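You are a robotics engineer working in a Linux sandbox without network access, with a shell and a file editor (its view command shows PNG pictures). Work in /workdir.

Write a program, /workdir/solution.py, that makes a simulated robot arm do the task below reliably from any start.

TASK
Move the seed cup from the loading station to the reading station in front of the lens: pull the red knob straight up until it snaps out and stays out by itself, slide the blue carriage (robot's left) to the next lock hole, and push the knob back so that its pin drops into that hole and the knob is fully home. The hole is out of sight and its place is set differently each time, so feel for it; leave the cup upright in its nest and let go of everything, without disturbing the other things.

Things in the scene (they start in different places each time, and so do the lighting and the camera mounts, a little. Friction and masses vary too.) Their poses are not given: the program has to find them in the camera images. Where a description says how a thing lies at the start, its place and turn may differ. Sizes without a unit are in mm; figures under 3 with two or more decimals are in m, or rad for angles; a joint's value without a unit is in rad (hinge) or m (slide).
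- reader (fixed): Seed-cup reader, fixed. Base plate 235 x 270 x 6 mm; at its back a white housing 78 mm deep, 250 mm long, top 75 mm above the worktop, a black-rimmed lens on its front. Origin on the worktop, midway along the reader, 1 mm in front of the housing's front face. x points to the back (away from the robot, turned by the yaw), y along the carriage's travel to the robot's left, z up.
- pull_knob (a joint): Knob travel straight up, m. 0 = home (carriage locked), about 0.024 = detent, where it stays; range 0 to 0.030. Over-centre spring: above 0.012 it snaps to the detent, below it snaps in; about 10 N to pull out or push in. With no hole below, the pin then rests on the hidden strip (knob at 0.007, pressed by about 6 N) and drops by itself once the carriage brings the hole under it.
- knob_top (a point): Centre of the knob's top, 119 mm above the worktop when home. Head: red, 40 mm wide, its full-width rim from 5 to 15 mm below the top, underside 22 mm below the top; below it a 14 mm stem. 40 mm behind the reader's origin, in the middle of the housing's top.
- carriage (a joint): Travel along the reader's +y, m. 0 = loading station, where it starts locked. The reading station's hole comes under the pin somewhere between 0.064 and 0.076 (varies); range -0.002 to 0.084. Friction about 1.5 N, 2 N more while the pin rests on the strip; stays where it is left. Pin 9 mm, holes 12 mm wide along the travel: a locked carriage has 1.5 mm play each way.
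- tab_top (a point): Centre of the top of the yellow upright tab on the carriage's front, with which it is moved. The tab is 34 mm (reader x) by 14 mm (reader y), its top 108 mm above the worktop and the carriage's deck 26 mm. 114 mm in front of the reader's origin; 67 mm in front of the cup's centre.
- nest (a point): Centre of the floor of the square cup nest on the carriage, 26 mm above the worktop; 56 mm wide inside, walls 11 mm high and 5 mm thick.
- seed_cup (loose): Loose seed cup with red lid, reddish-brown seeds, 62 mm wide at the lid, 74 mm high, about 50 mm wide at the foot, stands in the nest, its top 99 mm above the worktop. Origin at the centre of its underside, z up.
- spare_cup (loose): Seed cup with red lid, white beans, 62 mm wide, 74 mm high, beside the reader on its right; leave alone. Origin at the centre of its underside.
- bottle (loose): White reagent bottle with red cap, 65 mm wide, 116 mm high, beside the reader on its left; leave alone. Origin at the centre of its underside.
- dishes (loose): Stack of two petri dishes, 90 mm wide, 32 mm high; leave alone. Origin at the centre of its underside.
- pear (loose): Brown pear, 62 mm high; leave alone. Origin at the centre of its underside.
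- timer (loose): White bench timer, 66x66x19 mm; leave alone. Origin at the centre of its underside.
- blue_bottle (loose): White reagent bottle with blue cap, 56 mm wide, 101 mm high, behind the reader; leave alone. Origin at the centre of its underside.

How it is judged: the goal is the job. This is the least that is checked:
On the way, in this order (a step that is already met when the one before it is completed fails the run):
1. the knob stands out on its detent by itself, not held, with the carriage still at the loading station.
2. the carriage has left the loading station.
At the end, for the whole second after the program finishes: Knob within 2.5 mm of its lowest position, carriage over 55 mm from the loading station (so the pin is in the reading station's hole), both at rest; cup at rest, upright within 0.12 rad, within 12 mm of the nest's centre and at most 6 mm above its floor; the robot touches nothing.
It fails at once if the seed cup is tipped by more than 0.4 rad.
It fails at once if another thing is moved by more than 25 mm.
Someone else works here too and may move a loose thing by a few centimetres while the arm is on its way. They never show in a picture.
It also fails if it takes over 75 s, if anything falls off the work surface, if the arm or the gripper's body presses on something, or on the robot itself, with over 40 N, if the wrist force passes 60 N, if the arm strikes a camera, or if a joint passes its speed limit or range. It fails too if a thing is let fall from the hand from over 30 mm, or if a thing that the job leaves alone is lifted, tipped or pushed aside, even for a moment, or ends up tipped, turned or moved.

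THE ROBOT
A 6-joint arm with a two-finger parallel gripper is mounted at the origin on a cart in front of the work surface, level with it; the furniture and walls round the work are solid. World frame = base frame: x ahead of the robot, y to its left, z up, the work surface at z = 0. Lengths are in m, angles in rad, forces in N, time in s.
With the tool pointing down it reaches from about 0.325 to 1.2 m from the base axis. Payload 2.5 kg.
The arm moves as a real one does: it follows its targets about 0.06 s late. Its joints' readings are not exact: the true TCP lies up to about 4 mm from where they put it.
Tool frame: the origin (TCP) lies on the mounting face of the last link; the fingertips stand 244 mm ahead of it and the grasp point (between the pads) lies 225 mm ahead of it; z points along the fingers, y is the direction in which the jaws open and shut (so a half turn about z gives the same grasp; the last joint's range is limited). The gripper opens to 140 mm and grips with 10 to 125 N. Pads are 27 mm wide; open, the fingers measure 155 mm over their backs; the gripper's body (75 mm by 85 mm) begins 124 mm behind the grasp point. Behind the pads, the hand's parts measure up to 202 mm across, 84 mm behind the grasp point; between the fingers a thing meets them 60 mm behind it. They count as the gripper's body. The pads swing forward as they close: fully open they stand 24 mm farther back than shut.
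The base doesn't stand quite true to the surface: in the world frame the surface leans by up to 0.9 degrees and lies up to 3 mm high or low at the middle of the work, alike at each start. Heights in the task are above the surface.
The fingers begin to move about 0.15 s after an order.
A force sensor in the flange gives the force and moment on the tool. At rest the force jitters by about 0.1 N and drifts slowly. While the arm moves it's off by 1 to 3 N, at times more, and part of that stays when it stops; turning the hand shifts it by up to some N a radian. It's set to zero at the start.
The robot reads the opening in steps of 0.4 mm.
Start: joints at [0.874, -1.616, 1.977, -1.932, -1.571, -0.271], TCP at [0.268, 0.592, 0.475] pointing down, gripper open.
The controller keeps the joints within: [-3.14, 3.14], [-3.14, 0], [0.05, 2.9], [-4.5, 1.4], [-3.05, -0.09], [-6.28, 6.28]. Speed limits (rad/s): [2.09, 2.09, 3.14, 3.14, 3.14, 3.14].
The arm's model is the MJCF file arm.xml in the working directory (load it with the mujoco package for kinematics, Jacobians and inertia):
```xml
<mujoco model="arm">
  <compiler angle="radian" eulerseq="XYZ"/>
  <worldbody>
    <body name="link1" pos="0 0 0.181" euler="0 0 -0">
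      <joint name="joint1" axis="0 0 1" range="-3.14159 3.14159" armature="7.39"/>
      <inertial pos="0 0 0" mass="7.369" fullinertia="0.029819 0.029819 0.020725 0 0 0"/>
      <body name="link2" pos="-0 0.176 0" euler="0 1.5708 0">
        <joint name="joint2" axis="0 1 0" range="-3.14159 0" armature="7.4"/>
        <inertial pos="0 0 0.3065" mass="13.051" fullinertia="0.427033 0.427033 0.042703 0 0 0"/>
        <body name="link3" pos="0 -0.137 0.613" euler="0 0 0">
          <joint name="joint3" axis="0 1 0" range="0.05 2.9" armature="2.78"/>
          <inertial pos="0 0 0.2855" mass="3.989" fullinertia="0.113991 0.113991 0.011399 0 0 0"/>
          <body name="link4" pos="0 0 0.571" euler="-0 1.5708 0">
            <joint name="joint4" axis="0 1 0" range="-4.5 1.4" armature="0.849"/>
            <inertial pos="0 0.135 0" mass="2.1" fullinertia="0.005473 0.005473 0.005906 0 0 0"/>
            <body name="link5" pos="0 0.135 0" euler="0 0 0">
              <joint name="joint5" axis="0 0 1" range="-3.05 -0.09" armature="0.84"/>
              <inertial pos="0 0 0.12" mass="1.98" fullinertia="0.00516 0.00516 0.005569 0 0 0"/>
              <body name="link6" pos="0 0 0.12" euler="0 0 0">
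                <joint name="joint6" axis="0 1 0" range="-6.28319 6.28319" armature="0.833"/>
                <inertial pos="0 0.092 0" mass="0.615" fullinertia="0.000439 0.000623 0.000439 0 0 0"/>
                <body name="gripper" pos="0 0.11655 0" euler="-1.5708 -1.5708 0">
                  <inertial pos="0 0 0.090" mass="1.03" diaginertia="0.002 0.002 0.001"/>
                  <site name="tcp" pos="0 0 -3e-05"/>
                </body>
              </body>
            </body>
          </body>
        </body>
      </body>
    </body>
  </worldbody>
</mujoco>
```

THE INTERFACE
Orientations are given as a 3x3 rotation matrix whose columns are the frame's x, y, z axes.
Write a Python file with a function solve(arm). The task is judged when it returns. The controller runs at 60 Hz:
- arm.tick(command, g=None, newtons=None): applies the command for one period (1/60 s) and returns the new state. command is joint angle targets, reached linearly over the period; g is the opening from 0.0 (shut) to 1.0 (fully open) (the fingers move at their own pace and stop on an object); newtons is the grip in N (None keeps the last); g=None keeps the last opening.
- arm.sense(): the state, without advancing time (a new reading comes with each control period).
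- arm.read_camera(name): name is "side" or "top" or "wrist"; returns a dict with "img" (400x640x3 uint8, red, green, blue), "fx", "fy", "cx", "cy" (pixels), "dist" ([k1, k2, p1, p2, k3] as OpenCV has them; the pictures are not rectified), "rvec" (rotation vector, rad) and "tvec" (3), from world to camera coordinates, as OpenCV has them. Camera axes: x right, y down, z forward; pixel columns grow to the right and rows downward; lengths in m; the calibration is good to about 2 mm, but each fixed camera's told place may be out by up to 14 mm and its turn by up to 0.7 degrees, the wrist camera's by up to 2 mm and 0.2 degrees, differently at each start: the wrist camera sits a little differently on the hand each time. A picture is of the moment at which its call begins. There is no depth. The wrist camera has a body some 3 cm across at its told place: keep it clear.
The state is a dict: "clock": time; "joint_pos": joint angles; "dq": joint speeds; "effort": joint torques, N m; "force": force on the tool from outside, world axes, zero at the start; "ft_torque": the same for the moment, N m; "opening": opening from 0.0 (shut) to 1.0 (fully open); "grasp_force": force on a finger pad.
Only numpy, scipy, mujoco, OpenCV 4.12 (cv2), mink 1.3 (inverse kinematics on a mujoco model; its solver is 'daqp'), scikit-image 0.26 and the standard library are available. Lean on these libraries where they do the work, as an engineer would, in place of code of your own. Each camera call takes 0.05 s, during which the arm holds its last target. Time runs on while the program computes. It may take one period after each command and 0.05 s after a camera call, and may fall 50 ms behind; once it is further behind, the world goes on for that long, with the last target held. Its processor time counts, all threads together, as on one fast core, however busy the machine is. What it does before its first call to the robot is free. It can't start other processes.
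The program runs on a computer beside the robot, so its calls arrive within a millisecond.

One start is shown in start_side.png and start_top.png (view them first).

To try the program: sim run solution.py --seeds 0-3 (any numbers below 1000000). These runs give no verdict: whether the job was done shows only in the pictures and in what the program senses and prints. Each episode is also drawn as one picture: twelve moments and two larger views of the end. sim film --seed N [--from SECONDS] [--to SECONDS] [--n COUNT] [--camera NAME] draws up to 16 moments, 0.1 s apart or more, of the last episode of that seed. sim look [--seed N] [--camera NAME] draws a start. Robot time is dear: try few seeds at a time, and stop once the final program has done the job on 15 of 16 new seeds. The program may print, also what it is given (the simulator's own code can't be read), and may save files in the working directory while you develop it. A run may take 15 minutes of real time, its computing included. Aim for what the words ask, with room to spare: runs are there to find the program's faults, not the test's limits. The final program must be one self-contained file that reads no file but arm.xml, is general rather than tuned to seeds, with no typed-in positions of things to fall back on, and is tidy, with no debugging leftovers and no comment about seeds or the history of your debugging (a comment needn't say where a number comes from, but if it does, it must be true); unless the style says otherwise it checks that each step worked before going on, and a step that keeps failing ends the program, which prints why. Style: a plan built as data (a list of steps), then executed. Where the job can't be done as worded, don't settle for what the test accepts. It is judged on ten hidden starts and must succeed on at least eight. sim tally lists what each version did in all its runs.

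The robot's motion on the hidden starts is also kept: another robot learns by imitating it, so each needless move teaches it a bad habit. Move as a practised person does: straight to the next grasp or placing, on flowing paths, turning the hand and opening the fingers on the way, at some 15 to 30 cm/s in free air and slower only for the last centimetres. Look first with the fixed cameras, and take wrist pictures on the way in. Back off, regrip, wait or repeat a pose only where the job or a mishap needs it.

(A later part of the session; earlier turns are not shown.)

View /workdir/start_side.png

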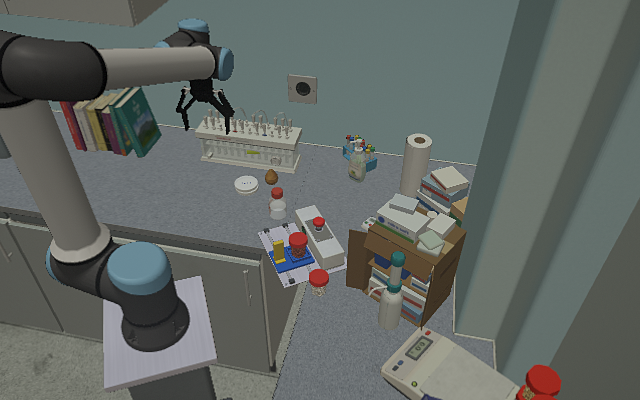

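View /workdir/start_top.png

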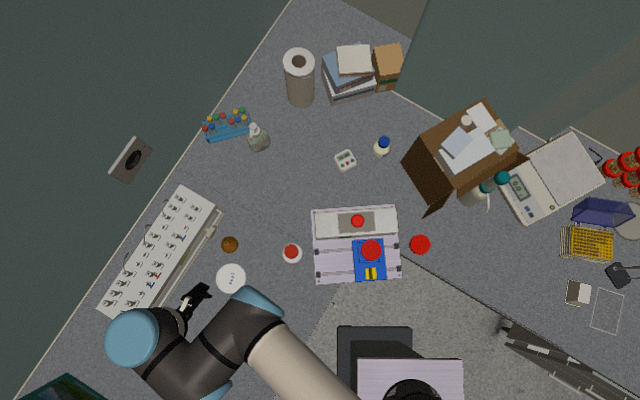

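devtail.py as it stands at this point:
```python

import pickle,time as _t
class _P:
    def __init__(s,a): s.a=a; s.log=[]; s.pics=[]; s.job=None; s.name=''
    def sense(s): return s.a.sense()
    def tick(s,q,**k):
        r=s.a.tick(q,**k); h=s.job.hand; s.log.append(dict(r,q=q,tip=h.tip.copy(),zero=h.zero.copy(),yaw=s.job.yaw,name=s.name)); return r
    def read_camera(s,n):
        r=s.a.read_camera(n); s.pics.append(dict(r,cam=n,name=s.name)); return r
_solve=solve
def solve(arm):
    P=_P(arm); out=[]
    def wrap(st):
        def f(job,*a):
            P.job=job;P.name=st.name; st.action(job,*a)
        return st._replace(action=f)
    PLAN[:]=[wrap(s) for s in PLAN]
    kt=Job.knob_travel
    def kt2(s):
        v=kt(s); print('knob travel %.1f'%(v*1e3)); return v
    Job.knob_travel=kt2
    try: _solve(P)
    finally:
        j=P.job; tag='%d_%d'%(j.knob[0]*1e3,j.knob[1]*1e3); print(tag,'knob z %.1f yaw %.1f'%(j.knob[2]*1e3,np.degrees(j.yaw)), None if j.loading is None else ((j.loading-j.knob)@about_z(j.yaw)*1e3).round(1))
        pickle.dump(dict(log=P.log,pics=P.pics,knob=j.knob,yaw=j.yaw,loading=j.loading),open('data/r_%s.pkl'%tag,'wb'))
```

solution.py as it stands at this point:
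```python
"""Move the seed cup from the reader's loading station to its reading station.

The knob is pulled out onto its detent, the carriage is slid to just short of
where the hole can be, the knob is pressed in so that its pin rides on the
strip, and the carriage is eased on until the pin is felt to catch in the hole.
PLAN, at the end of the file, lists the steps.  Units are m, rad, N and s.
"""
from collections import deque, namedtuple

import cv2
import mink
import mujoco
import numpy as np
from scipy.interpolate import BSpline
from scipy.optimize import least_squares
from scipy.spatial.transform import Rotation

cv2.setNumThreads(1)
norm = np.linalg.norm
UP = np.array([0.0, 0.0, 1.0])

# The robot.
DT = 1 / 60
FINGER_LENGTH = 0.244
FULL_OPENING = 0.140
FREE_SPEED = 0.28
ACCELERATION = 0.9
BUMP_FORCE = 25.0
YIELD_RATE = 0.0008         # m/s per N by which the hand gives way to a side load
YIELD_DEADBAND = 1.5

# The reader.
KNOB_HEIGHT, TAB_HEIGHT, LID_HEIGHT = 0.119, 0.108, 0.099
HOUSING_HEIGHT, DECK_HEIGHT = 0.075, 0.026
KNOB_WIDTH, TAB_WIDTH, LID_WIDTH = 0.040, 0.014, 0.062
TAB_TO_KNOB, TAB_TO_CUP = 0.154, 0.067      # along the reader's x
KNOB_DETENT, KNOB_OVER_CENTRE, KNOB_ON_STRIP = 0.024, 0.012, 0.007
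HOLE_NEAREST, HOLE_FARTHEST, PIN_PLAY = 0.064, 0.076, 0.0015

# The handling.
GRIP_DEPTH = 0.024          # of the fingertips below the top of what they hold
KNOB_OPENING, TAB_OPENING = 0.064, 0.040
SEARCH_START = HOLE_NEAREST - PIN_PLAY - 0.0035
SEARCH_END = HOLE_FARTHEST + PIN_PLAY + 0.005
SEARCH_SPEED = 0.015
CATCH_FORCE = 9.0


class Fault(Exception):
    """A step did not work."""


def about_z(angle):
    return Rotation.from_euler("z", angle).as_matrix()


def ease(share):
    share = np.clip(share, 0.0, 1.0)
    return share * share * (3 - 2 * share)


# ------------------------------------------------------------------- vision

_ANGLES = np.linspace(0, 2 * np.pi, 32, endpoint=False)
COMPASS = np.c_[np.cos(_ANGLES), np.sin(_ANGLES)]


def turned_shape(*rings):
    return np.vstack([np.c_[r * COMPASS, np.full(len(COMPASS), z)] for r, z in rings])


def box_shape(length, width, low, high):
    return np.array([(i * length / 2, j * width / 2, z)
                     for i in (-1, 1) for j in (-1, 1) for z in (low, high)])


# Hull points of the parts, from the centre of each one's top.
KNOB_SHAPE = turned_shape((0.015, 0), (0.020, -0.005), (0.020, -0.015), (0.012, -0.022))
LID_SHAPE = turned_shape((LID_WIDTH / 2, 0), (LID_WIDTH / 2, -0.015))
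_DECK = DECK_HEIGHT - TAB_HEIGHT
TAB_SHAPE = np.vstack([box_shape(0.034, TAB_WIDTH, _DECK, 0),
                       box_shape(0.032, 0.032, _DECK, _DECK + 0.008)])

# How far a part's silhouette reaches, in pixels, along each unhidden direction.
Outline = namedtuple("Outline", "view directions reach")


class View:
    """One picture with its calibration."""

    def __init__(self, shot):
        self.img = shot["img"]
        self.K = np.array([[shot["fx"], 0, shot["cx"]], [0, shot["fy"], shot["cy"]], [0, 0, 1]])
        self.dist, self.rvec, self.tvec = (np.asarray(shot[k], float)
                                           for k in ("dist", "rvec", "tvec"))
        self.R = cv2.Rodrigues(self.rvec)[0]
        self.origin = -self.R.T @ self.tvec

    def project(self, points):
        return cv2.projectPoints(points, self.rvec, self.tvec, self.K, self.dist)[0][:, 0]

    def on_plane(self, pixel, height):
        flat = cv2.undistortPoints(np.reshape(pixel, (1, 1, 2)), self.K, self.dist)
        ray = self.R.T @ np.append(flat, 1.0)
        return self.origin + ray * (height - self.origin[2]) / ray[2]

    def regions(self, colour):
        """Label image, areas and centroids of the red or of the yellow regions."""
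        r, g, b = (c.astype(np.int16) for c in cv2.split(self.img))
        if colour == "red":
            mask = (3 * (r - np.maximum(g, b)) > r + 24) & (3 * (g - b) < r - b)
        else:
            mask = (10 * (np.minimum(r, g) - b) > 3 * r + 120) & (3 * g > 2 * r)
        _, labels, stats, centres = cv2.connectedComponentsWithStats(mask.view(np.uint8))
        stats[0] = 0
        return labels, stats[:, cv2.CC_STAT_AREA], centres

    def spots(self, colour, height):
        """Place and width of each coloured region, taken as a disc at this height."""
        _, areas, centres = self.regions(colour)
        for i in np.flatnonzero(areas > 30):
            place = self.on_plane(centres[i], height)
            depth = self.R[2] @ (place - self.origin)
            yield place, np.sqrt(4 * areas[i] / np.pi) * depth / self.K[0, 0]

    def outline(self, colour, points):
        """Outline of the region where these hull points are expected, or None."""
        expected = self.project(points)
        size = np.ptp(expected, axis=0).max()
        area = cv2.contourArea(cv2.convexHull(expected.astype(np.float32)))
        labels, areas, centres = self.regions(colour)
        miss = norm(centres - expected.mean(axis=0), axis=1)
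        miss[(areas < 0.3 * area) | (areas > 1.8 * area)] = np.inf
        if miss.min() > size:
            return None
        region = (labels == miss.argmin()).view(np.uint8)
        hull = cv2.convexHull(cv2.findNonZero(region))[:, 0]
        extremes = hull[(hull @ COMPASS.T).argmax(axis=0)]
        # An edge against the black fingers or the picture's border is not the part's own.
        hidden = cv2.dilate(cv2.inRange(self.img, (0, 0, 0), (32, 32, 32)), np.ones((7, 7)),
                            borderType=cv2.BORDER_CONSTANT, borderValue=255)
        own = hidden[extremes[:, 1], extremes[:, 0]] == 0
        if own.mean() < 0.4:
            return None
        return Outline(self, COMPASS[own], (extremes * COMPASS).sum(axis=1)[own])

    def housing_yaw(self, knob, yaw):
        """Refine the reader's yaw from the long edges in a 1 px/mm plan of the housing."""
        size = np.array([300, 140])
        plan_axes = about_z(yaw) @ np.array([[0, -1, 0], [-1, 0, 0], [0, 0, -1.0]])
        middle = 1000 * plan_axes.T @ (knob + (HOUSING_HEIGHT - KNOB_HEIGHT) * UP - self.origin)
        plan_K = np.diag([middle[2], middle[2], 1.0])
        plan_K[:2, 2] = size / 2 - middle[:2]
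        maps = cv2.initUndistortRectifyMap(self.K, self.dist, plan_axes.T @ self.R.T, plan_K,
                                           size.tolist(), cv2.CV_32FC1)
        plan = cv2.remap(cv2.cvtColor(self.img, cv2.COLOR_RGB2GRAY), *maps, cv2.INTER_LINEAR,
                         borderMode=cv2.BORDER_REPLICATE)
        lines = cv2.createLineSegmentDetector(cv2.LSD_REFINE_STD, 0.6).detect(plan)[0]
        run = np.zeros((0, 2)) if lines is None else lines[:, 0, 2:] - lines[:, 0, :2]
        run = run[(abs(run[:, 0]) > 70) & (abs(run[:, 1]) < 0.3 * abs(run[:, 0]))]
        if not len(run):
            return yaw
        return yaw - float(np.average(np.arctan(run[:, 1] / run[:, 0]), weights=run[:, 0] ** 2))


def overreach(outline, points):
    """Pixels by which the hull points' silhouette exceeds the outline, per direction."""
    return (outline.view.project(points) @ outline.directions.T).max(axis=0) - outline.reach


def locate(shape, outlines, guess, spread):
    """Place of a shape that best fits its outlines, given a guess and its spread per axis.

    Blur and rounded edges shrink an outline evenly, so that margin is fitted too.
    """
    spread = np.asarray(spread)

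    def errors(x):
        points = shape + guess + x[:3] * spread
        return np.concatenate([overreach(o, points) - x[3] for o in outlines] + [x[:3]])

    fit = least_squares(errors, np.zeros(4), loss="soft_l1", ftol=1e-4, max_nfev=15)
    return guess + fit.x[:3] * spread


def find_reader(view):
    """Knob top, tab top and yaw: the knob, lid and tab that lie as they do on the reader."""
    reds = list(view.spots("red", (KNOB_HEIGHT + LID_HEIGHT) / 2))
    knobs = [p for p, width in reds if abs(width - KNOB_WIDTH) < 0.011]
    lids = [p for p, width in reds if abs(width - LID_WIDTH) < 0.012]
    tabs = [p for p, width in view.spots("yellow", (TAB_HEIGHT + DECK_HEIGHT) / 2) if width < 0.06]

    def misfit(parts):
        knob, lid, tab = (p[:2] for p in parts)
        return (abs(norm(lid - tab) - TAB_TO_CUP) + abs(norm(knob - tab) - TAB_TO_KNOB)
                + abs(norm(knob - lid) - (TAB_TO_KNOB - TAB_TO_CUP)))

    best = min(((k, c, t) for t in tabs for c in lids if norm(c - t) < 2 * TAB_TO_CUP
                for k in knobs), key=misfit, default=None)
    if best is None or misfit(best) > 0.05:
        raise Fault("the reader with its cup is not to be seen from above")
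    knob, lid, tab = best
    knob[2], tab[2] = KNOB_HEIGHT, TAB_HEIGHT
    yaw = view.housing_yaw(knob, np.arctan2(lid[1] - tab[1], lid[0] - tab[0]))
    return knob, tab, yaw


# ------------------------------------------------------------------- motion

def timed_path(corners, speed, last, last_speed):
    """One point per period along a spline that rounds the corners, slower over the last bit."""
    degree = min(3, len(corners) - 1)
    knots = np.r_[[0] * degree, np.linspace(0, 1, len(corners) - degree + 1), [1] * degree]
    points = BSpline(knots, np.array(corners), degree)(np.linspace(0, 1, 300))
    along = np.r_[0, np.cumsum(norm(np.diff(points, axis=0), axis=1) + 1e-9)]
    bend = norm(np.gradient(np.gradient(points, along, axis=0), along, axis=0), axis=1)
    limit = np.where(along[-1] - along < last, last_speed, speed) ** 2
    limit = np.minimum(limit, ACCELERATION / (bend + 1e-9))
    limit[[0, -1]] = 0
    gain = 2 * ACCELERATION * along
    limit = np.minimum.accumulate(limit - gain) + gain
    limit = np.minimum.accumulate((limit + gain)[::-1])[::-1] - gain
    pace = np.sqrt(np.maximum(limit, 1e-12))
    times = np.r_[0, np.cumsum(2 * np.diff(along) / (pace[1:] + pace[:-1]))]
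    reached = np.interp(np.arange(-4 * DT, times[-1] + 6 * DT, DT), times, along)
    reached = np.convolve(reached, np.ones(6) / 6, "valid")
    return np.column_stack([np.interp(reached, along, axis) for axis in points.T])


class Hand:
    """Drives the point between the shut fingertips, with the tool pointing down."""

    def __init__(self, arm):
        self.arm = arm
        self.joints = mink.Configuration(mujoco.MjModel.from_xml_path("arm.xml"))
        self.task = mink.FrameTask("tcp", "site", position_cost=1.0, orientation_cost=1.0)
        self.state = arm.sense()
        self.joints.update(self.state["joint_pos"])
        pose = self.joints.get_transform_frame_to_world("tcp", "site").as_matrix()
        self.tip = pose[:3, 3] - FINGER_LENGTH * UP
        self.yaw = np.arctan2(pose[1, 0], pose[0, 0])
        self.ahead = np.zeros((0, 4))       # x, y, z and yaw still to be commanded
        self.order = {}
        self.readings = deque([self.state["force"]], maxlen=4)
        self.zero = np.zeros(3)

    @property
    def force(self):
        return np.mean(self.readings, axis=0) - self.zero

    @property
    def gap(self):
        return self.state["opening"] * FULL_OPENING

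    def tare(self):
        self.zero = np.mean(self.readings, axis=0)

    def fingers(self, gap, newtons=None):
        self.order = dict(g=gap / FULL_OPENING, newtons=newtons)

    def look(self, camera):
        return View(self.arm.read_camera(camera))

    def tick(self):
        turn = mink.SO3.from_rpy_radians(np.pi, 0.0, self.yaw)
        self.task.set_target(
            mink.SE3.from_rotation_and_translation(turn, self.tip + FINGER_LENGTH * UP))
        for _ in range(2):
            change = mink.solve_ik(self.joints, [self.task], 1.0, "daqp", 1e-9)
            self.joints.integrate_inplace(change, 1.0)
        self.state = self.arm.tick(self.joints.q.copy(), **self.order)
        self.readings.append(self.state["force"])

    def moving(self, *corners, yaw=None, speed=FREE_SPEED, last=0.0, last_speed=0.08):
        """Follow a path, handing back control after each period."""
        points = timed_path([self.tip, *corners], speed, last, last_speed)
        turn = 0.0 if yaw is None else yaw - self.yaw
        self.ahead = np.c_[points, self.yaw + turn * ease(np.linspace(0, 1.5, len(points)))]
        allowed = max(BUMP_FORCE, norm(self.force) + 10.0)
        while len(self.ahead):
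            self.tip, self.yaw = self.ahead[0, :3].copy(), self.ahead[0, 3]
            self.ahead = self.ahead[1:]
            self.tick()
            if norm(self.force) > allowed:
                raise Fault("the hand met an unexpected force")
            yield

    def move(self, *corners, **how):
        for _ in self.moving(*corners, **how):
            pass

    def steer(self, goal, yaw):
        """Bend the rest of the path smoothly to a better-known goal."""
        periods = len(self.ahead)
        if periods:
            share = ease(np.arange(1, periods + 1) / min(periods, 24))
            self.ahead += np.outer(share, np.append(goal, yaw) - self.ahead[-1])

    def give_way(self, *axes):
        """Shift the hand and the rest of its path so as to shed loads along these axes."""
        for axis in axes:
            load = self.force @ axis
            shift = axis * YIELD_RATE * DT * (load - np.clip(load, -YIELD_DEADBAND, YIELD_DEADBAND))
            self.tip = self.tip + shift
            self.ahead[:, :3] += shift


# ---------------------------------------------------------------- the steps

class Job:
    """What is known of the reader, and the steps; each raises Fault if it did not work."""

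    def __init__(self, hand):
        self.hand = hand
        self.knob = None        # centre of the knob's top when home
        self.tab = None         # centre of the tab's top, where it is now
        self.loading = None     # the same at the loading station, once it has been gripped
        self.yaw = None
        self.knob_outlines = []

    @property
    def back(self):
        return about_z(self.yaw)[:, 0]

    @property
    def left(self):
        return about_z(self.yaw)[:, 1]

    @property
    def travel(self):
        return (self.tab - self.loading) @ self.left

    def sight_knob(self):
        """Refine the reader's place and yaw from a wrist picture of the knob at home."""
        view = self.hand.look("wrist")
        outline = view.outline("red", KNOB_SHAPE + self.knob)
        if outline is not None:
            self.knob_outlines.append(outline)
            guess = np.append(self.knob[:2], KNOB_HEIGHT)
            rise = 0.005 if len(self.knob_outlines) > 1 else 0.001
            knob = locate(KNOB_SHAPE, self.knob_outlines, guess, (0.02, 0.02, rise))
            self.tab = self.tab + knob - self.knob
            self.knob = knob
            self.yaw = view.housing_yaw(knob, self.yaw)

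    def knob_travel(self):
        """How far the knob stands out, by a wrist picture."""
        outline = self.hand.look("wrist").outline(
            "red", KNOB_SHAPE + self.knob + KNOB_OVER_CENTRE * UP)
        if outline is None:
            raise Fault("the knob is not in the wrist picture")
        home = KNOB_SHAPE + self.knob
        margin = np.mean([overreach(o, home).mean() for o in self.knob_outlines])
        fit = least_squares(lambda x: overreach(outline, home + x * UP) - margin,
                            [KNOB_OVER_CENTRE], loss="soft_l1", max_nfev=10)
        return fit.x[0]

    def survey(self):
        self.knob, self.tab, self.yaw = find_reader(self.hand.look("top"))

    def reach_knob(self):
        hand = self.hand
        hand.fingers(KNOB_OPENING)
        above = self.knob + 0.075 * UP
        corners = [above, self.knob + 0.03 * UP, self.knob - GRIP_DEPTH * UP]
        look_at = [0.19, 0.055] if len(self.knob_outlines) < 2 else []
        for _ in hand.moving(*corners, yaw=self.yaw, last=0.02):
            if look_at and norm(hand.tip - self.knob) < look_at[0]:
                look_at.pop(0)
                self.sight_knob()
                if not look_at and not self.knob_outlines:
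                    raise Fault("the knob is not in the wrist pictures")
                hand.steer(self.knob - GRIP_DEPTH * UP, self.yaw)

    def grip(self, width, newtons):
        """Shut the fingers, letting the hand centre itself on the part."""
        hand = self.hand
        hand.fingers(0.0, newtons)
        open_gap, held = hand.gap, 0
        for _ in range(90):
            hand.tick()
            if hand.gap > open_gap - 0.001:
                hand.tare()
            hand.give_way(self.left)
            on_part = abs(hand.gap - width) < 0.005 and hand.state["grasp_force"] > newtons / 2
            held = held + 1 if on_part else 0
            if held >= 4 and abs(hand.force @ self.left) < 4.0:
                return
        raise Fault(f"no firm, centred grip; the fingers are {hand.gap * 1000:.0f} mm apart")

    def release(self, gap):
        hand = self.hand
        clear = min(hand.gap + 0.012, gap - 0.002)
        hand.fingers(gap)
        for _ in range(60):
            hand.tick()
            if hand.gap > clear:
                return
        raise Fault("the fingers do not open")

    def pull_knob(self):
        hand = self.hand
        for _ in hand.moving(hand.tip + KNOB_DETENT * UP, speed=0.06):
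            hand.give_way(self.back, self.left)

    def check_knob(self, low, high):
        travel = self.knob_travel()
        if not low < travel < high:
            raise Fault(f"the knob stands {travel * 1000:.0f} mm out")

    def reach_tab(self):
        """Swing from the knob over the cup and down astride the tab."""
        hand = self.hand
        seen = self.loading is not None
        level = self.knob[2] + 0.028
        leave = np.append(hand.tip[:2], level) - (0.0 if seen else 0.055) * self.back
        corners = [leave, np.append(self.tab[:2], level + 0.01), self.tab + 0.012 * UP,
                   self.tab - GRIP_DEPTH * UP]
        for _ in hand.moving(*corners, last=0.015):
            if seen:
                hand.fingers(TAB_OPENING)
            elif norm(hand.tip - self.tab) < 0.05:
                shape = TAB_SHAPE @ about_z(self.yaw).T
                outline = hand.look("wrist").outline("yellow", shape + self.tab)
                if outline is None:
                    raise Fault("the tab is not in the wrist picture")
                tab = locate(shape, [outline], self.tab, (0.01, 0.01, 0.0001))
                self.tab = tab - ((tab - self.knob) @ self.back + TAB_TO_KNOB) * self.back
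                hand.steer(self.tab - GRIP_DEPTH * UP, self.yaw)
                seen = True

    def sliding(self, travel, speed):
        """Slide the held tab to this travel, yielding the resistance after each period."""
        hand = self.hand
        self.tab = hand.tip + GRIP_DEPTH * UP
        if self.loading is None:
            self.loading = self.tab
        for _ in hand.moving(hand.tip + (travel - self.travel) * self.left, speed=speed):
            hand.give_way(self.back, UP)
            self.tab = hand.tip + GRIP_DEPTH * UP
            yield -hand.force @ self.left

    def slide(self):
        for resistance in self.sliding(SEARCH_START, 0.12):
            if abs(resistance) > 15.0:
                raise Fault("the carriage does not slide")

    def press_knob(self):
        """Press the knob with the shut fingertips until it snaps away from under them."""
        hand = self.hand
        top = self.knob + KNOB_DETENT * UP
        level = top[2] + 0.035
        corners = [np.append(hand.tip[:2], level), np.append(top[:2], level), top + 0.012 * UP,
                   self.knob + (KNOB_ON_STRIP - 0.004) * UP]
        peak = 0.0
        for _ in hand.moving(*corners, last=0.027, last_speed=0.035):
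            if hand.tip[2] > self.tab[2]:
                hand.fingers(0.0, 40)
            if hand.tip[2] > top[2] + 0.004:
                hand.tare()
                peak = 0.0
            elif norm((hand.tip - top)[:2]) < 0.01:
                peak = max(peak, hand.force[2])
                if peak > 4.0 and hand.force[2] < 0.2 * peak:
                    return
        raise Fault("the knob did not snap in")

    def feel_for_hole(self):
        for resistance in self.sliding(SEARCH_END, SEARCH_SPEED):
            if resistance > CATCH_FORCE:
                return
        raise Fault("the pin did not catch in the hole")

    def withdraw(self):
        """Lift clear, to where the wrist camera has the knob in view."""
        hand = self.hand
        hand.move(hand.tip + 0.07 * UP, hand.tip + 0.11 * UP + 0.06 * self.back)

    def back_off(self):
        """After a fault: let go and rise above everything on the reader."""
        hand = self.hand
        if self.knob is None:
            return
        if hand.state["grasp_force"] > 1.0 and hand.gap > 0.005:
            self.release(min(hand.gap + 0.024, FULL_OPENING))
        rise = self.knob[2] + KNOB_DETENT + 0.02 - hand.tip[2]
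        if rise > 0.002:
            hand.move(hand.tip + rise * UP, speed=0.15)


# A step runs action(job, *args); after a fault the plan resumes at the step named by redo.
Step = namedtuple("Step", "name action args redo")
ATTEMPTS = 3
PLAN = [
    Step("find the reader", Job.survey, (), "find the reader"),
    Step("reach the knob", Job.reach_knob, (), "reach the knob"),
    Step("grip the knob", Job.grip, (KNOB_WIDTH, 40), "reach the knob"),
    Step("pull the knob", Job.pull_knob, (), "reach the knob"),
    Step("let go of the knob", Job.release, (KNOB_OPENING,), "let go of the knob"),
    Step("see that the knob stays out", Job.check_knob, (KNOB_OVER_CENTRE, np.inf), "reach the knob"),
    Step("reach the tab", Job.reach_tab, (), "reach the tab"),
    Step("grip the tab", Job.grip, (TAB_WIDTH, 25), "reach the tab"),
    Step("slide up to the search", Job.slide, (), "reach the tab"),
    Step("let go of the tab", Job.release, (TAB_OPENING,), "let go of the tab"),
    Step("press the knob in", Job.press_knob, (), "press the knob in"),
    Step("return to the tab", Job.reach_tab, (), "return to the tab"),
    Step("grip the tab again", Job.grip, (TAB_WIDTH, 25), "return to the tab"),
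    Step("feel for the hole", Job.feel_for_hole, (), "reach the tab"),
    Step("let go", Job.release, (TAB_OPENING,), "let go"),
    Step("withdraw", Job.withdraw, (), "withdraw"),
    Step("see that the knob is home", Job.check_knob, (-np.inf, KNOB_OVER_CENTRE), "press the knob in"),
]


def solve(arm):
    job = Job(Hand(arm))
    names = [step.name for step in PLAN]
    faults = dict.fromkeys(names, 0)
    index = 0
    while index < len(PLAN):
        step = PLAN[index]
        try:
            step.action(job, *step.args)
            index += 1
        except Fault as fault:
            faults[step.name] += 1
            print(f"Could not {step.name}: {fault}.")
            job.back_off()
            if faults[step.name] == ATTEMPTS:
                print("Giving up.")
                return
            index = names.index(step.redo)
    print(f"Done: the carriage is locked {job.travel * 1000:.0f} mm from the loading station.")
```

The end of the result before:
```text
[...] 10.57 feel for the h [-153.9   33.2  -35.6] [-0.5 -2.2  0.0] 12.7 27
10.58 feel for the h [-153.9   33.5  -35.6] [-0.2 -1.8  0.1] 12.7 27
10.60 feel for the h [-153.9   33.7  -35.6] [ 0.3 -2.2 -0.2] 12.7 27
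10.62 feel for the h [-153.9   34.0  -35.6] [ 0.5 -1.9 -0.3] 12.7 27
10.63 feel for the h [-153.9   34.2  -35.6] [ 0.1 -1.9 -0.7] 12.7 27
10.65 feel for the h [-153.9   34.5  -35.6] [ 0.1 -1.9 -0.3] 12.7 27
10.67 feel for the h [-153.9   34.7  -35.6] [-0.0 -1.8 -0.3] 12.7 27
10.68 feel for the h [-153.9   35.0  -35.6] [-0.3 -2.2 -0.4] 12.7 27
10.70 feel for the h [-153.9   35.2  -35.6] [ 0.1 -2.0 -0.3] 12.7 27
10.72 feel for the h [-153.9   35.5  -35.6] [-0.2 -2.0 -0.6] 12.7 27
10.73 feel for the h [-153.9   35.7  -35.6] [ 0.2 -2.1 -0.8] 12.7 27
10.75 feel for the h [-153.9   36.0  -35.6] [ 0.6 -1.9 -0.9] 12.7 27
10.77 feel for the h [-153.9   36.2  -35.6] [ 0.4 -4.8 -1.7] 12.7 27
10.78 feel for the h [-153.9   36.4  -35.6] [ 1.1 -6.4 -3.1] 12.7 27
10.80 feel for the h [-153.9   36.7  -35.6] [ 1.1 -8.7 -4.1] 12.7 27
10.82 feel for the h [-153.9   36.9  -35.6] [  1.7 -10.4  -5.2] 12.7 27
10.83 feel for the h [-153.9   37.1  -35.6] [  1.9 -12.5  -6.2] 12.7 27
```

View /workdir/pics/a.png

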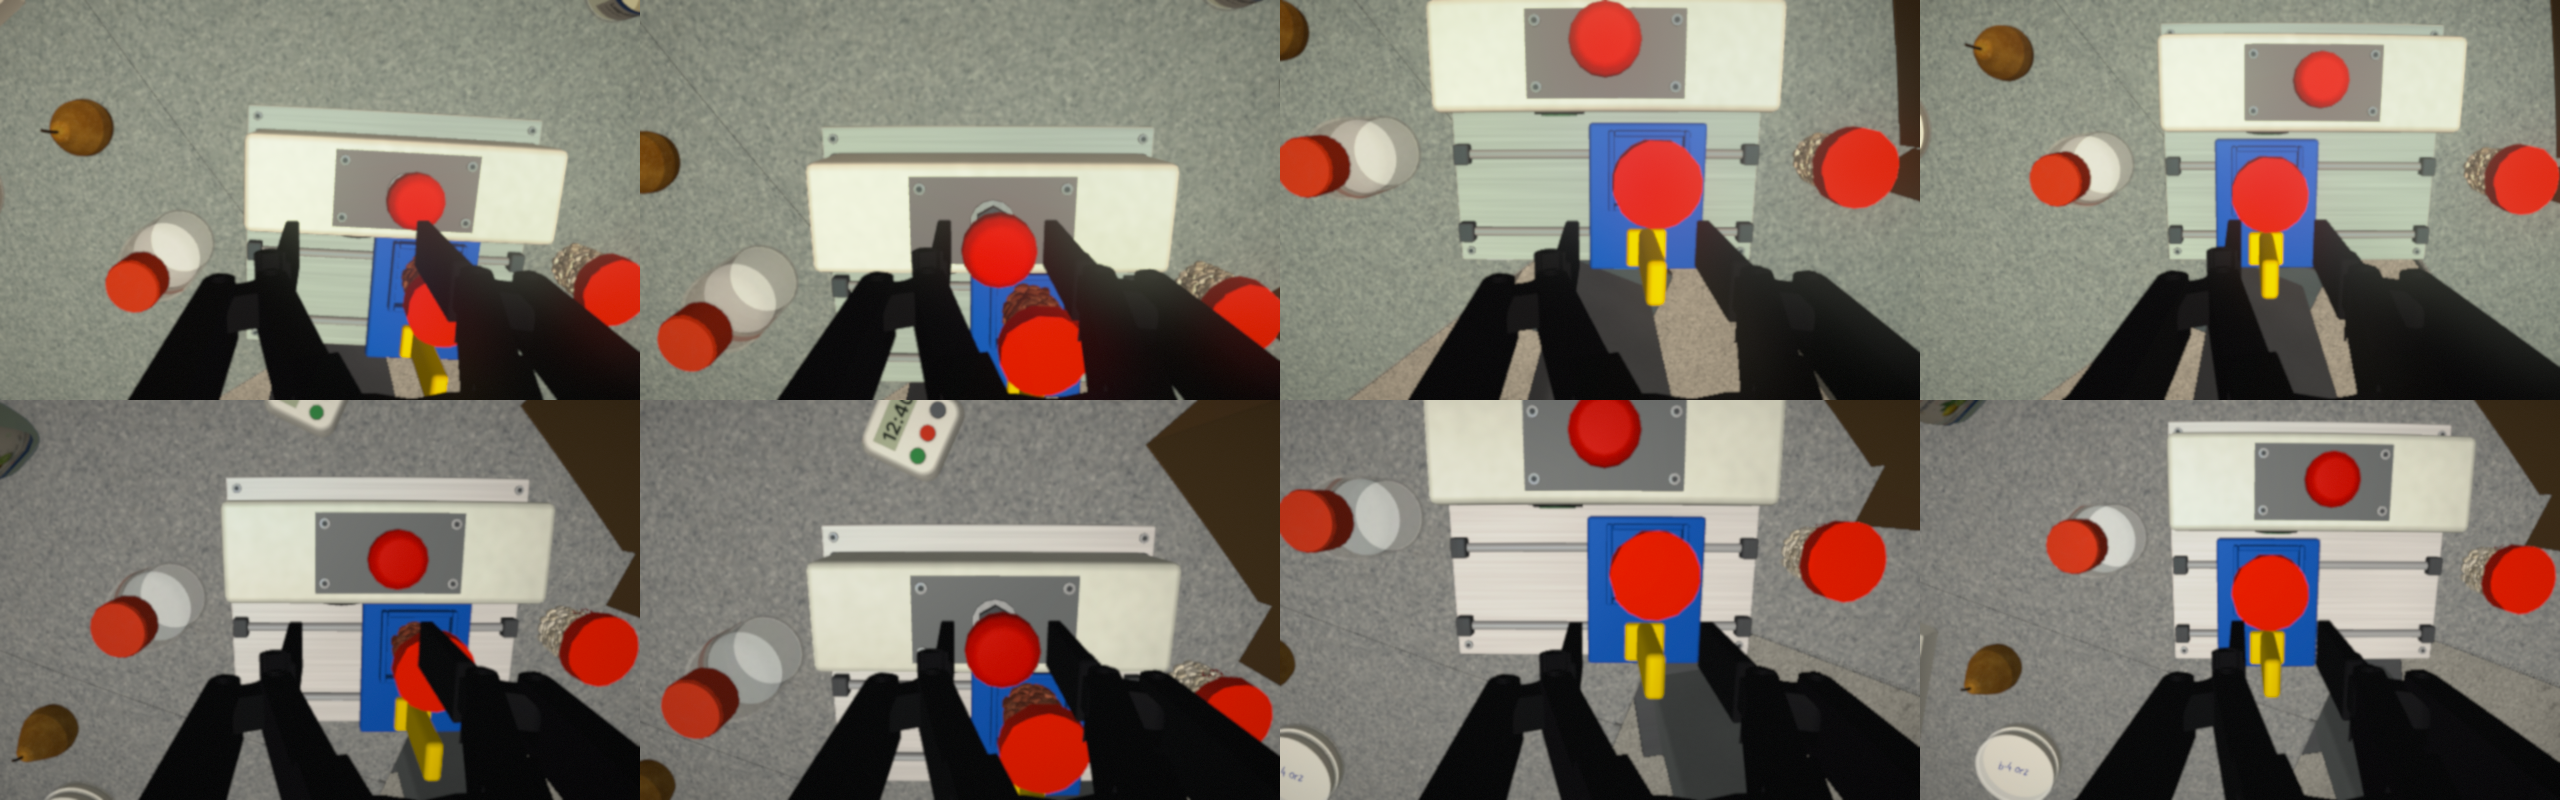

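```bash
cd /workdir; python - <<'E'
s=open('solution.py').read()
def rep(a,b):
    global s
    assert s.count(a)==1,a
    s=s.replace(a,b)
rep('''YIELD_RATE = 0.0008         # m/s per N by which the hand gives way to a side load
YIELD_DEADBAND = 1.5
''','''JAW_YIELD = 0.0008          # m/s per N by which the hand gives way along the jaws' travel
STIFF_YIELD = 0.0003        # the same across it, where the fingers are much stiffer
YIELD_DEADBAND = 1.5
''')
rep("PIN_PLAY + 0.005\n","PIN_PLAY + 0.006\n")
rep("if miss.min() > size:","if miss.min() > 1.5 * size:")
rep("def give_way(self, *axes):","def give_way(self, rate, *axes):")
rep("axis * YIELD_RATE * DT","axis * rate * DT")
s=s[:s.index("class Job:")]+'''class Job:
    """What is known of the reader, and the steps; each raises Fault if it did not work."""

    def __init__(self, hand):
        self.hand = hand
        self.knob = None        # centre of the knob's top when home
        self.lift = 0.0         # how far the knob was last seen to stand out
        self.tab = None         # centre of the tab's top, where it is now
        self.loading = None     # the same at the loading station, once it has been gripped
        self.yaw = None
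        self.view = None        # the latest wrist picture
        self.knob_outlines = []

    @property
    def back(self):
        return about_z(self.yaw)[:, 0]

    @property
    def left(self):
        return about_z(self.yaw)[:, 1]

    def survey(self):
        self.knob, self.tab, self.yaw = find_reader(self.hand.look("top"))

    def sight_knob(self):
        """Refine the reader's place and yaw from a wrist picture of the knob at home."""
        self.view = self.hand.look("wrist")
        outline = self.view.outline("red", KNOB_SHAPE + self.knob)
        if outline is not None:
            self.knob_outlines.append(outline)
            guess = np.append(self.knob[:2], KNOB_HEIGHT)
            height_spread = 0.005 if len(self.knob_outlines) > 1 else 0.001
            knob = locate(KNOB_SHAPE, self.knob_outlines, guess, (0.02, 0.02, height_spread))
            self.tab = self.tab + knob - self.knob
            self.knob = knob
            self.yaw = self.view.housing_yaw(knob, self.yaw)

    def sight_tab(self):
        """Refine the tab's place along the travel from a wrist picture."""
        self.view = self.hand.look("wrist")
        shape = TAB_SHAPE @ about_z(self.yaw).T
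        outline = self.view.outline("yellow", shape + self.tab)
        if outline is None:
            raise Fault("the tab is not in the wrist picture")
        tab = locate(shape, [outline], self.tab, (0.01, 0.01, 0.0001))
        self.tab = tab - ((tab - self.knob) @ self.back + TAB_TO_KNOB) * self.back

    def check_knob(self, low, high):
        """Measure in the latest picture how far the knob stands out."""
        home = KNOB_SHAPE + self.knob
        outline = self.view.outline("red", home + KNOB_OVER_CENTRE * UP)
        if outline is None:
            raise Fault("the knob is not in the wrist picture")
        margin = np.mean([overreach(o, home).mean() for o in self.knob_outlines])
        fit = least_squares(lambda x: overreach(outline, home + x * UP) - margin,
                            [KNOB_OVER_CENTRE], loss="soft_l1", max_nfev=10)
        self.lift = np.clip(fit.x[0], 0.0, KNOB_DETENT)
        if not low <= self.lift <= high:
            raise Fault(f"the knob stands {self.lift * 1000:.0f} mm out")

    def check_cup(self):
        """See in the latest picture that the lid is over the middle of the nest."""
        nest = self.tab + TAB_TO_CUP * self.back + (LID_HEIGHT - TAB_HEIGHT) * UP
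        outline = self.view.outline("red", LID_SHAPE + nest)
        if outline is None:
            raise Fault("the cup is not in the wrist picture")
        off = norm(locate(LID_SHAPE, [outline], nest, (0.02, 0.02, 0.0001)) - nest)
        if off > 0.012:
            raise Fault(f"the lid is {off * 1000:.0f} mm from the middle of the nest")

    def reach_knob(self):
        """Sweep in and down astride the knob, correcting the aim by two pictures on the way."""
        hand = self.hand
        hand.fingers(KNOB_OPENING)
        top = self.knob + self.lift * UP
        look_at = [] if self.knob_outlines else [0.19, 0.06]
        for _ in hand.moving(top + 0.075 * UP, top + 0.03 * UP, top - GRIP_DEPTH * UP,
                             yaw=self.yaw, last=0.02):
            if look_at and norm(hand.tip - self.knob) < look_at[0]:
                look_at.pop(0)
                self.sight_knob()
                if not look_at and not self.knob_outlines:
                    raise Fault("the knob is not in the wrist pictures")
                hand.steer(self.knob - GRIP_DEPTH * UP, self.yaw)

    def reach_tab(self, look):
        """Swing from the knob over the cup and down astride the tab."""
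        hand = self.hand
        rise = max(self.knob[2] + 0.028 - hand.tip[2], 0.0)
        for _ in hand.moving(hand.tip + rise * UP - 0.045 * self.back, self.tab + 0.05 * UP,
                             self.tab + 0.012 * UP, self.tab - GRIP_DEPTH * UP, last=0.015):
            if not look:
                hand.fingers(TAB_OPENING)
            elif (hand.tip - self.tab) @ self.back < 0.045:
                self.sight_tab()
                hand.steer(self.tab - GRIP_DEPTH * UP, self.yaw)
                look = False

    def grip(self, width, newtons):
        """Shut the fingers, gently at the last, letting the hand centre itself on the part."""
        hand = self.hand
        open_gap, held = hand.gap, 0
        for elapsed in np.arange(0.0, 2.0, DT):
            slack = 0.006 - 0.05 * elapsed
            hand.fingers(width + slack if slack > -0.005 else 0.0, newtons)
            hand.tick()
            if hand.gap > open_gap - 0.001:
                hand.tare()
            hand.give_way(JAW_YIELD, self.left)
            on_part = abs(hand.gap - width) < 0.006 and hand.state["grasp_force"] > 0.7 * newtons
            held = held + 1 if on_part else 0
            if held >= 3 and abs(hand.force @ self.left) < 4.0:
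                return
        raise Fault(f"no firm, centred grip; the fingers are {hand.gap * 1000:.0f} mm apart")

    def release(self, gap):
        hand = self.hand
        clear = min(hand.gap + 0.008, gap - 0.002)
        hand.fingers(gap)
        for _ in range(60):
            hand.tick()
            if hand.gap > clear:
                return
        raise Fault("the fingers do not open")

    def pull_knob(self):
        hand = self.hand
        for _ in hand.moving(hand.tip + (KNOB_DETENT - self.lift) * UP, speed=0.06):
            hand.give_way(JAW_YIELD, self.left)
            hand.give_way(STIFF_YIELD, self.back)

    def sliding(self, travel, speed):
        """Slide the held tab to this travel, yielding the resistance after each period."""
        hand = self.hand
        if self.loading is None:
            self.loading = hand.tip + GRIP_DEPTH * UP
        to_go = travel - (hand.tip - self.loading) @ self.left
        for _ in hand.moving(hand.tip + to_go * self.left, speed=speed):
            hand.give_way(STIFF_YIELD, self.back, UP)
            self.tab = hand.tip + GRIP_DEPTH * UP
            yield -hand.force @ self.left

    def slide(self):
        for resistance in self.sliding(SEARCH_START, 0.12):
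            if abs(resistance) > 15.0:
                raise Fault("the carriage does not slide")

    def press_knob(self):
        """Press the knob with the shut fingertips until it snaps away from under them."""
        hand = self.hand
        top = self.knob + KNOB_DETENT * UP
        above = top + 0.035 * UP
        peak, stop = 0.0, None
        for _ in hand.moving(np.append(hand.tip[:2], above[2]), above, top + 0.012 * UP,
                             self.knob + (KNOB_ON_STRIP - 0.001) * UP,
                             last=0.025, last_speed=0.03):
            height, push = hand.tip[2] - self.knob[2], hand.force[2]
            if hand.tip[2] > self.tab[2]:
                hand.fingers(0.0, 40)
            if height > KNOB_DETENT + 0.004 or norm((hand.tip - top)[:2]) > 0.01:
                hand.tare()
            elif stop is None:
                peak = max(peak, push)
                # The spring's force halves just before its centre; stop between there and the strip.
                if peak > 5.0 and push < peak / 2 and height < KNOB_OVER_CENTRE + 0.007:
                    stop = height - 0.0018
            elif height < stop:
                break
        if stop is None:
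            raise Fault("the knob did not snap in")

    def feel_for_hole(self):
        """Ease the carriage on until the dropped pin meets the far side of the hole."""
        for resistance in self.sliding(SEARCH_END, SEARCH_SPEED):
            if resistance > CATCH_FORCE:
                return
        raise Fault("the pin did not catch in the hole")

    def withdraw(self):
        """Lift clear and take a picture from where knob, cup and tab are all in view."""
        hand = self.hand
        lookout = self.tab + 0.08 * UP + 0.055 * self.back
        hand.move(np.append(hand.tip[:2], max(hand.tip[2], lookout[2] - 0.015)), lookout)
        self.view = hand.look("wrist")

    def back_off(self):
        """After a fault: let go of whatever is held and lift clear."""
        hand = self.hand
        if hand.state["grasp_force"] > 1.0 and hand.gap > 0.005:
            self.release(min(hand.gap + 0.024, FULL_OPENING))
        if self.knob is not None:
            self.withdraw()


# A step runs action(job, *args).  After a fault the plan resumes at the step named by redo;
# it ends if there is none, or at a step's last attempt.
Step = namedtuple("Step", "name action args redo")
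ATTEMPTS = 3
KNOB_OUT, KNOB_HOME = (0.015, KNOB_DETENT), (0.0, 0.004)
PLAN = [
    Step("find the reader", Job.survey, (), "find the reader"),
    Step("reach the knob", Job.reach_knob, (), "reach the knob"),
    Step("grip the knob", Job.grip, (KNOB_WIDTH, 40), "reach the knob"),
    Step("pull the knob", Job.pull_knob, (), "reach the tab"),
    Step("let go of the knob", Job.release, (KNOB_OPENING,), None),
    Step("reach the tab", Job.reach_tab, (True,), "reach the tab"),
    Step("see that the knob stays out", Job.check_knob, KNOB_OUT, "reach the knob"),
    Step("grip the tab", Job.grip, (TAB_WIDTH, 25), "reach the tab"),
    Step("slide to just short of the hole", Job.slide, (), "reach the tab"),
    Step("let go of the tab", Job.release, (TAB_OPENING,), None),
    Step("press the knob in", Job.press_knob, (), "reach the tab"),
    Step("return to the tab", Job.reach_tab, (False,), "return to the tab"),
    Step("grip the tab again", Job.grip, (TAB_WIDTH, 25), "return to the tab"),
    Step("feel for the hole", Job.feel_for_hole, (), "reach the tab"),
    Step("let go", Job.release, (TAB_OPENING,), None),
    Step("withdraw", Job.withdraw, (), None),
    Step("see that the knob is home", Job.check_knob, KNOB_HOME, "return to the tab"),
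    Step("see that the cup is in its nest", Job.check_cup, (), None),
]


def solve(arm):
    job = Job(Hand(arm))
    names = [step.name for step in PLAN]
    faults = dict.fromkeys(names, 0)
    index = 0
    while index < len(PLAN):
        step = PLAN[index]
        try:
            step.action(job, *step.args)
            index += 1
            continue
        except Fault as fault:
            faults[step.name] += 1
            print(f"Could not {step.name}: {fault}.")
        try:
            job.back_off()
        except Fault as fault:
            print(f"Giving up: could not back off: {fault}.")
            return
        if step.redo is None or faults[step.name] == ATTEMPTS:
            print(f"Giving up at the step '{step.name}'.")
            return
        index = names.index(step.redo)
    print("Done: the cup is at the reading station and the knob is home.")
'''
open('solution.py','w').write(s)
d=open('devtail.py').read()
a=d.index("    kt=Job"); b=d.index("    try: _solve")
d=d[:a]+'''    G=globals(); ls=G['least_squares']; lo=G['locate']
    def ls2(f,x,**k):
        r=ls(f,x,**k)
        if len(x)==1: out.append('lift %.1f'%(r.x[0]*1e3))
        return r
    def lo2(sh,o,g,sp):
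        r=lo(sh,o,g,sp); out.append('loc%d %.1f'%(len(o[-1].reach),norm((r-g)[:2])*1e3)); return r
    G['least_squares']=ls2; G['locate']=lo2
    if 'inject' in G: inject(P)
'''+d[b:]+'''        print(out); R=about_z(j.yaw); S=lambda n:[s for s in P.log if s['name']==n]
        F=lambda n:np.array([(s['force']-s['zero'])@R for s in S(n)])
        print('peaks',[int(norm(F(s.name),axis=1).max()) for s in PLAN if S(s.name)],'press low %.1f endF %.1f'%((S('press the knob in')[-1]['tip'][2]-j.knob[2])*1e3,F('return to the tab')[:15,2].max()),'fric %.1f'%np.median(-F('feel for the hole')[:,1]),'travel %.1f'%((j.tab-j.loading)@j.left*1e3),'centring %.1f'%((S('pull the knob')[-1]['tip']-j.knob)@j.left*1e3),'gaps',[round(g,2) for g in np.diff([s['clock'] for s in P.log]).tolist() if g>.02])
'''
open('devtail.py','w').write(d)
E
cat solution.py devtail.py > dev.py; sim run dev.py --seeds 2-6
```

```text
seed 2: stopped at 8.44 s: the force at the wrist passed 60 N (8.44 s)
  peaks (forces smoothed over 0.04 s; joint_speed as a share of its limit): {'wrist_N': 64.08, 'joint_speed': 0.27}
  printed:
    Traceback (most recent call last):
      File "/workdir/dev.py", line 582, in solve
        try: _solve(P)
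             ~~~~~~^^^
      File "/workdir/dev.py", line 547, in solve
        job.back_off()
        ~~~~~~~~~~~~^^
      File "/workdir/dev.py", line 500, in back_off
        self.release(min(hand.gap + 0.024, FULL_OPENING))
        ~~~~~~~~~~~~^^^^^^^^^^^^^^^^^^^^^^^^^^^^^^^^^^^^^
      File "/workdir/dev.py", line 431, in release
        hand.tick()
        ~~~~~~~~~^^
      File "/workdir/dev.py", line 272, in tick
        self.state = self.arm.tick(self.joints.q.copy(), **self.order)
                     ~~~~~~~~~~~~~^^^^^^^^^^^^^^^^^^^^^^^^^^^^^^^^^^^^
      File "/workdir/dev.py", line 562, in tick
        r=s.a.tick(q,**k); h=s.job.hand; s.log.append(dict(r,q=q,tip=h.tip.copy(),zero=h.zero.copy(),yaw=s.job.yaw,name=s.name)); return r
    Over: ended
    
    During handling of the above exception, another exception occurred:
    
    Traceback (most recent call last):
      File "/workdir/dev.py", line 588, in solve
        print('peaks',[int(norm(F(s.name),axis=1).max()) for s in PLAN if S(s.name)],'press low %.1f endF %.1f'%((S('press the knob in')[-1]['tip'][2]-j.knob[2])*1e3,F('return to the tab')[:15,2].max()),'fric %.1f'%np.median(-F('feel for the hole')[:,1]),'travel %.1f'%((j.tab-j.loading)@j.left*1e3),'centring %.1f'%((S('pull the knob')[-1]['tip']-j.knob)@j.left*1e3),'gaps',[round(g,2) for g in np.diff([s['clock'] for s in P.log]).tolist() if g>.02])
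                                                                                                                  ~~~~~~~~~~~~~~~~~~~~~~^^^^
    IndexError: list index out of range
    Could not see that the knob stays out: the knob stands 12 mm out.
    Could not pull the knob: the hand met an unexpected force.
    605_154 knob z 121.7 yaw -7.4 None
    ['loc32 12.7', 'loc32 1.6', 'loc32 3.8', 'lift 11.9']
seed 3: ran (13.75 s)
  peaks (forces smoothed over 0.04 s; joint_speed as a share of its limit): {'wrist_N': 16.45, 'joint_speed': 0.26}
  printed:
    Done: the cup is at the reading station and the knob is home.
    645_204 knob z 121.7 yaw 9.8 [-154.   -34.6  -11. ]
    ['loc32 7.5', 'loc32 1.4', 'loc32 3.9', 'lift 19.8', 'lift -0.2', 'loc32 4.2']
    peaks [5, 17, 11, 2, 5, 7, 8, 2, 11, 3, 8, 12, 16, 3] press low 9.1 endF 0.1 fric 3.0 travel 73.7 centring 1.7 gaps [0.07, 0.07, 0.07]
seed 4: ran (13.47 s)
  peaks (forces smoothed over 0.04 s; joint_speed as a share of its limit): {'wrist_N': 17.18, 'joint_speed': 0.25}
  printed:
    Done: the cup is at the reading station and the knob is home.
    663_189 knob z 119.7 yaw -7.4 [-154.   -34.7  -11. ]
    ['loc17 17.9', 'loc32 1.1', 'loc32 4.3', 'lift 21.1', 'lift 0.6', 'loc32 4.4']
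    peaks [9, 14, 12, 2, 5, 7, 8, 2, 11, 3, 7, 12, 17, 3] press low 11.1 endF 0.7 fric 2.3 travel 70.5 centring 1.5 gaps [0.07, 0.07, 0.07]
seed 5: ran (13.92 s)
  peaks (forces smoothed over 0.04 s; joint_speed as a share of its limit): {'wrist_N': 20.33, 'joint_speed': 0.27}
  printed:
    Done: the cup is at the reading station and the knob is home.
    611_153 knob z 120.8 yaw -0.6 [-154.  -35.  -11.]
    ['loc32 7.2', 'loc32 0.9', 'loc32 5.3', 'lift 20.4', 'lift 0.8', 'loc29 4.9']
    peaks [6, 22, 14, 2, 5, 9, 7, 2, 11, 3, 7, 12, 16, 3] press low 9.6 endF 0.8 fric 2.6 travel 76.2 centring 2.2 gaps [0.07, 0.07, 0.07]
seed 6: ran (13.83 s)
  peaks (forces smoothed over 0.04 s; joint_speed as a share of its limit): {'wrist_N': 17.84, 'joint_speed': 0.27}
  printed:
    Done: the cup is at the reading station and the knob is home.
    574_237 knob z 121.6 yaw 2.5 [-154.   -34.9  -11. ]
    ['loc32 5.2', 'loc32 1.3', 'loc32 2.3', 'lift 19.1', 'lift 0.0', 'loc32 4.5']
    peaks [7, 19, 13, 3, 5, 11, 7, 2, 11, 2, 8, 13, 18, 2] press low 7.7 endF 1.0 fric 3.1 travel 77.2 centring 2.0 gaps [0.07, 0.07, 0.07]
seed 2 drawn, picture: /workdir/pics/film_16_2.png
seed 3 drawn, picture: /workdir/pics/film_16_3.png
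seed 4 drawn, picture: /workdir/pics/film_16_4.png
seed 5 drawn, picture: /workdir/pics/film_16_5.png
seed 6 drawn, picture: /workdir/pics/film_16_6.png
5 run
```

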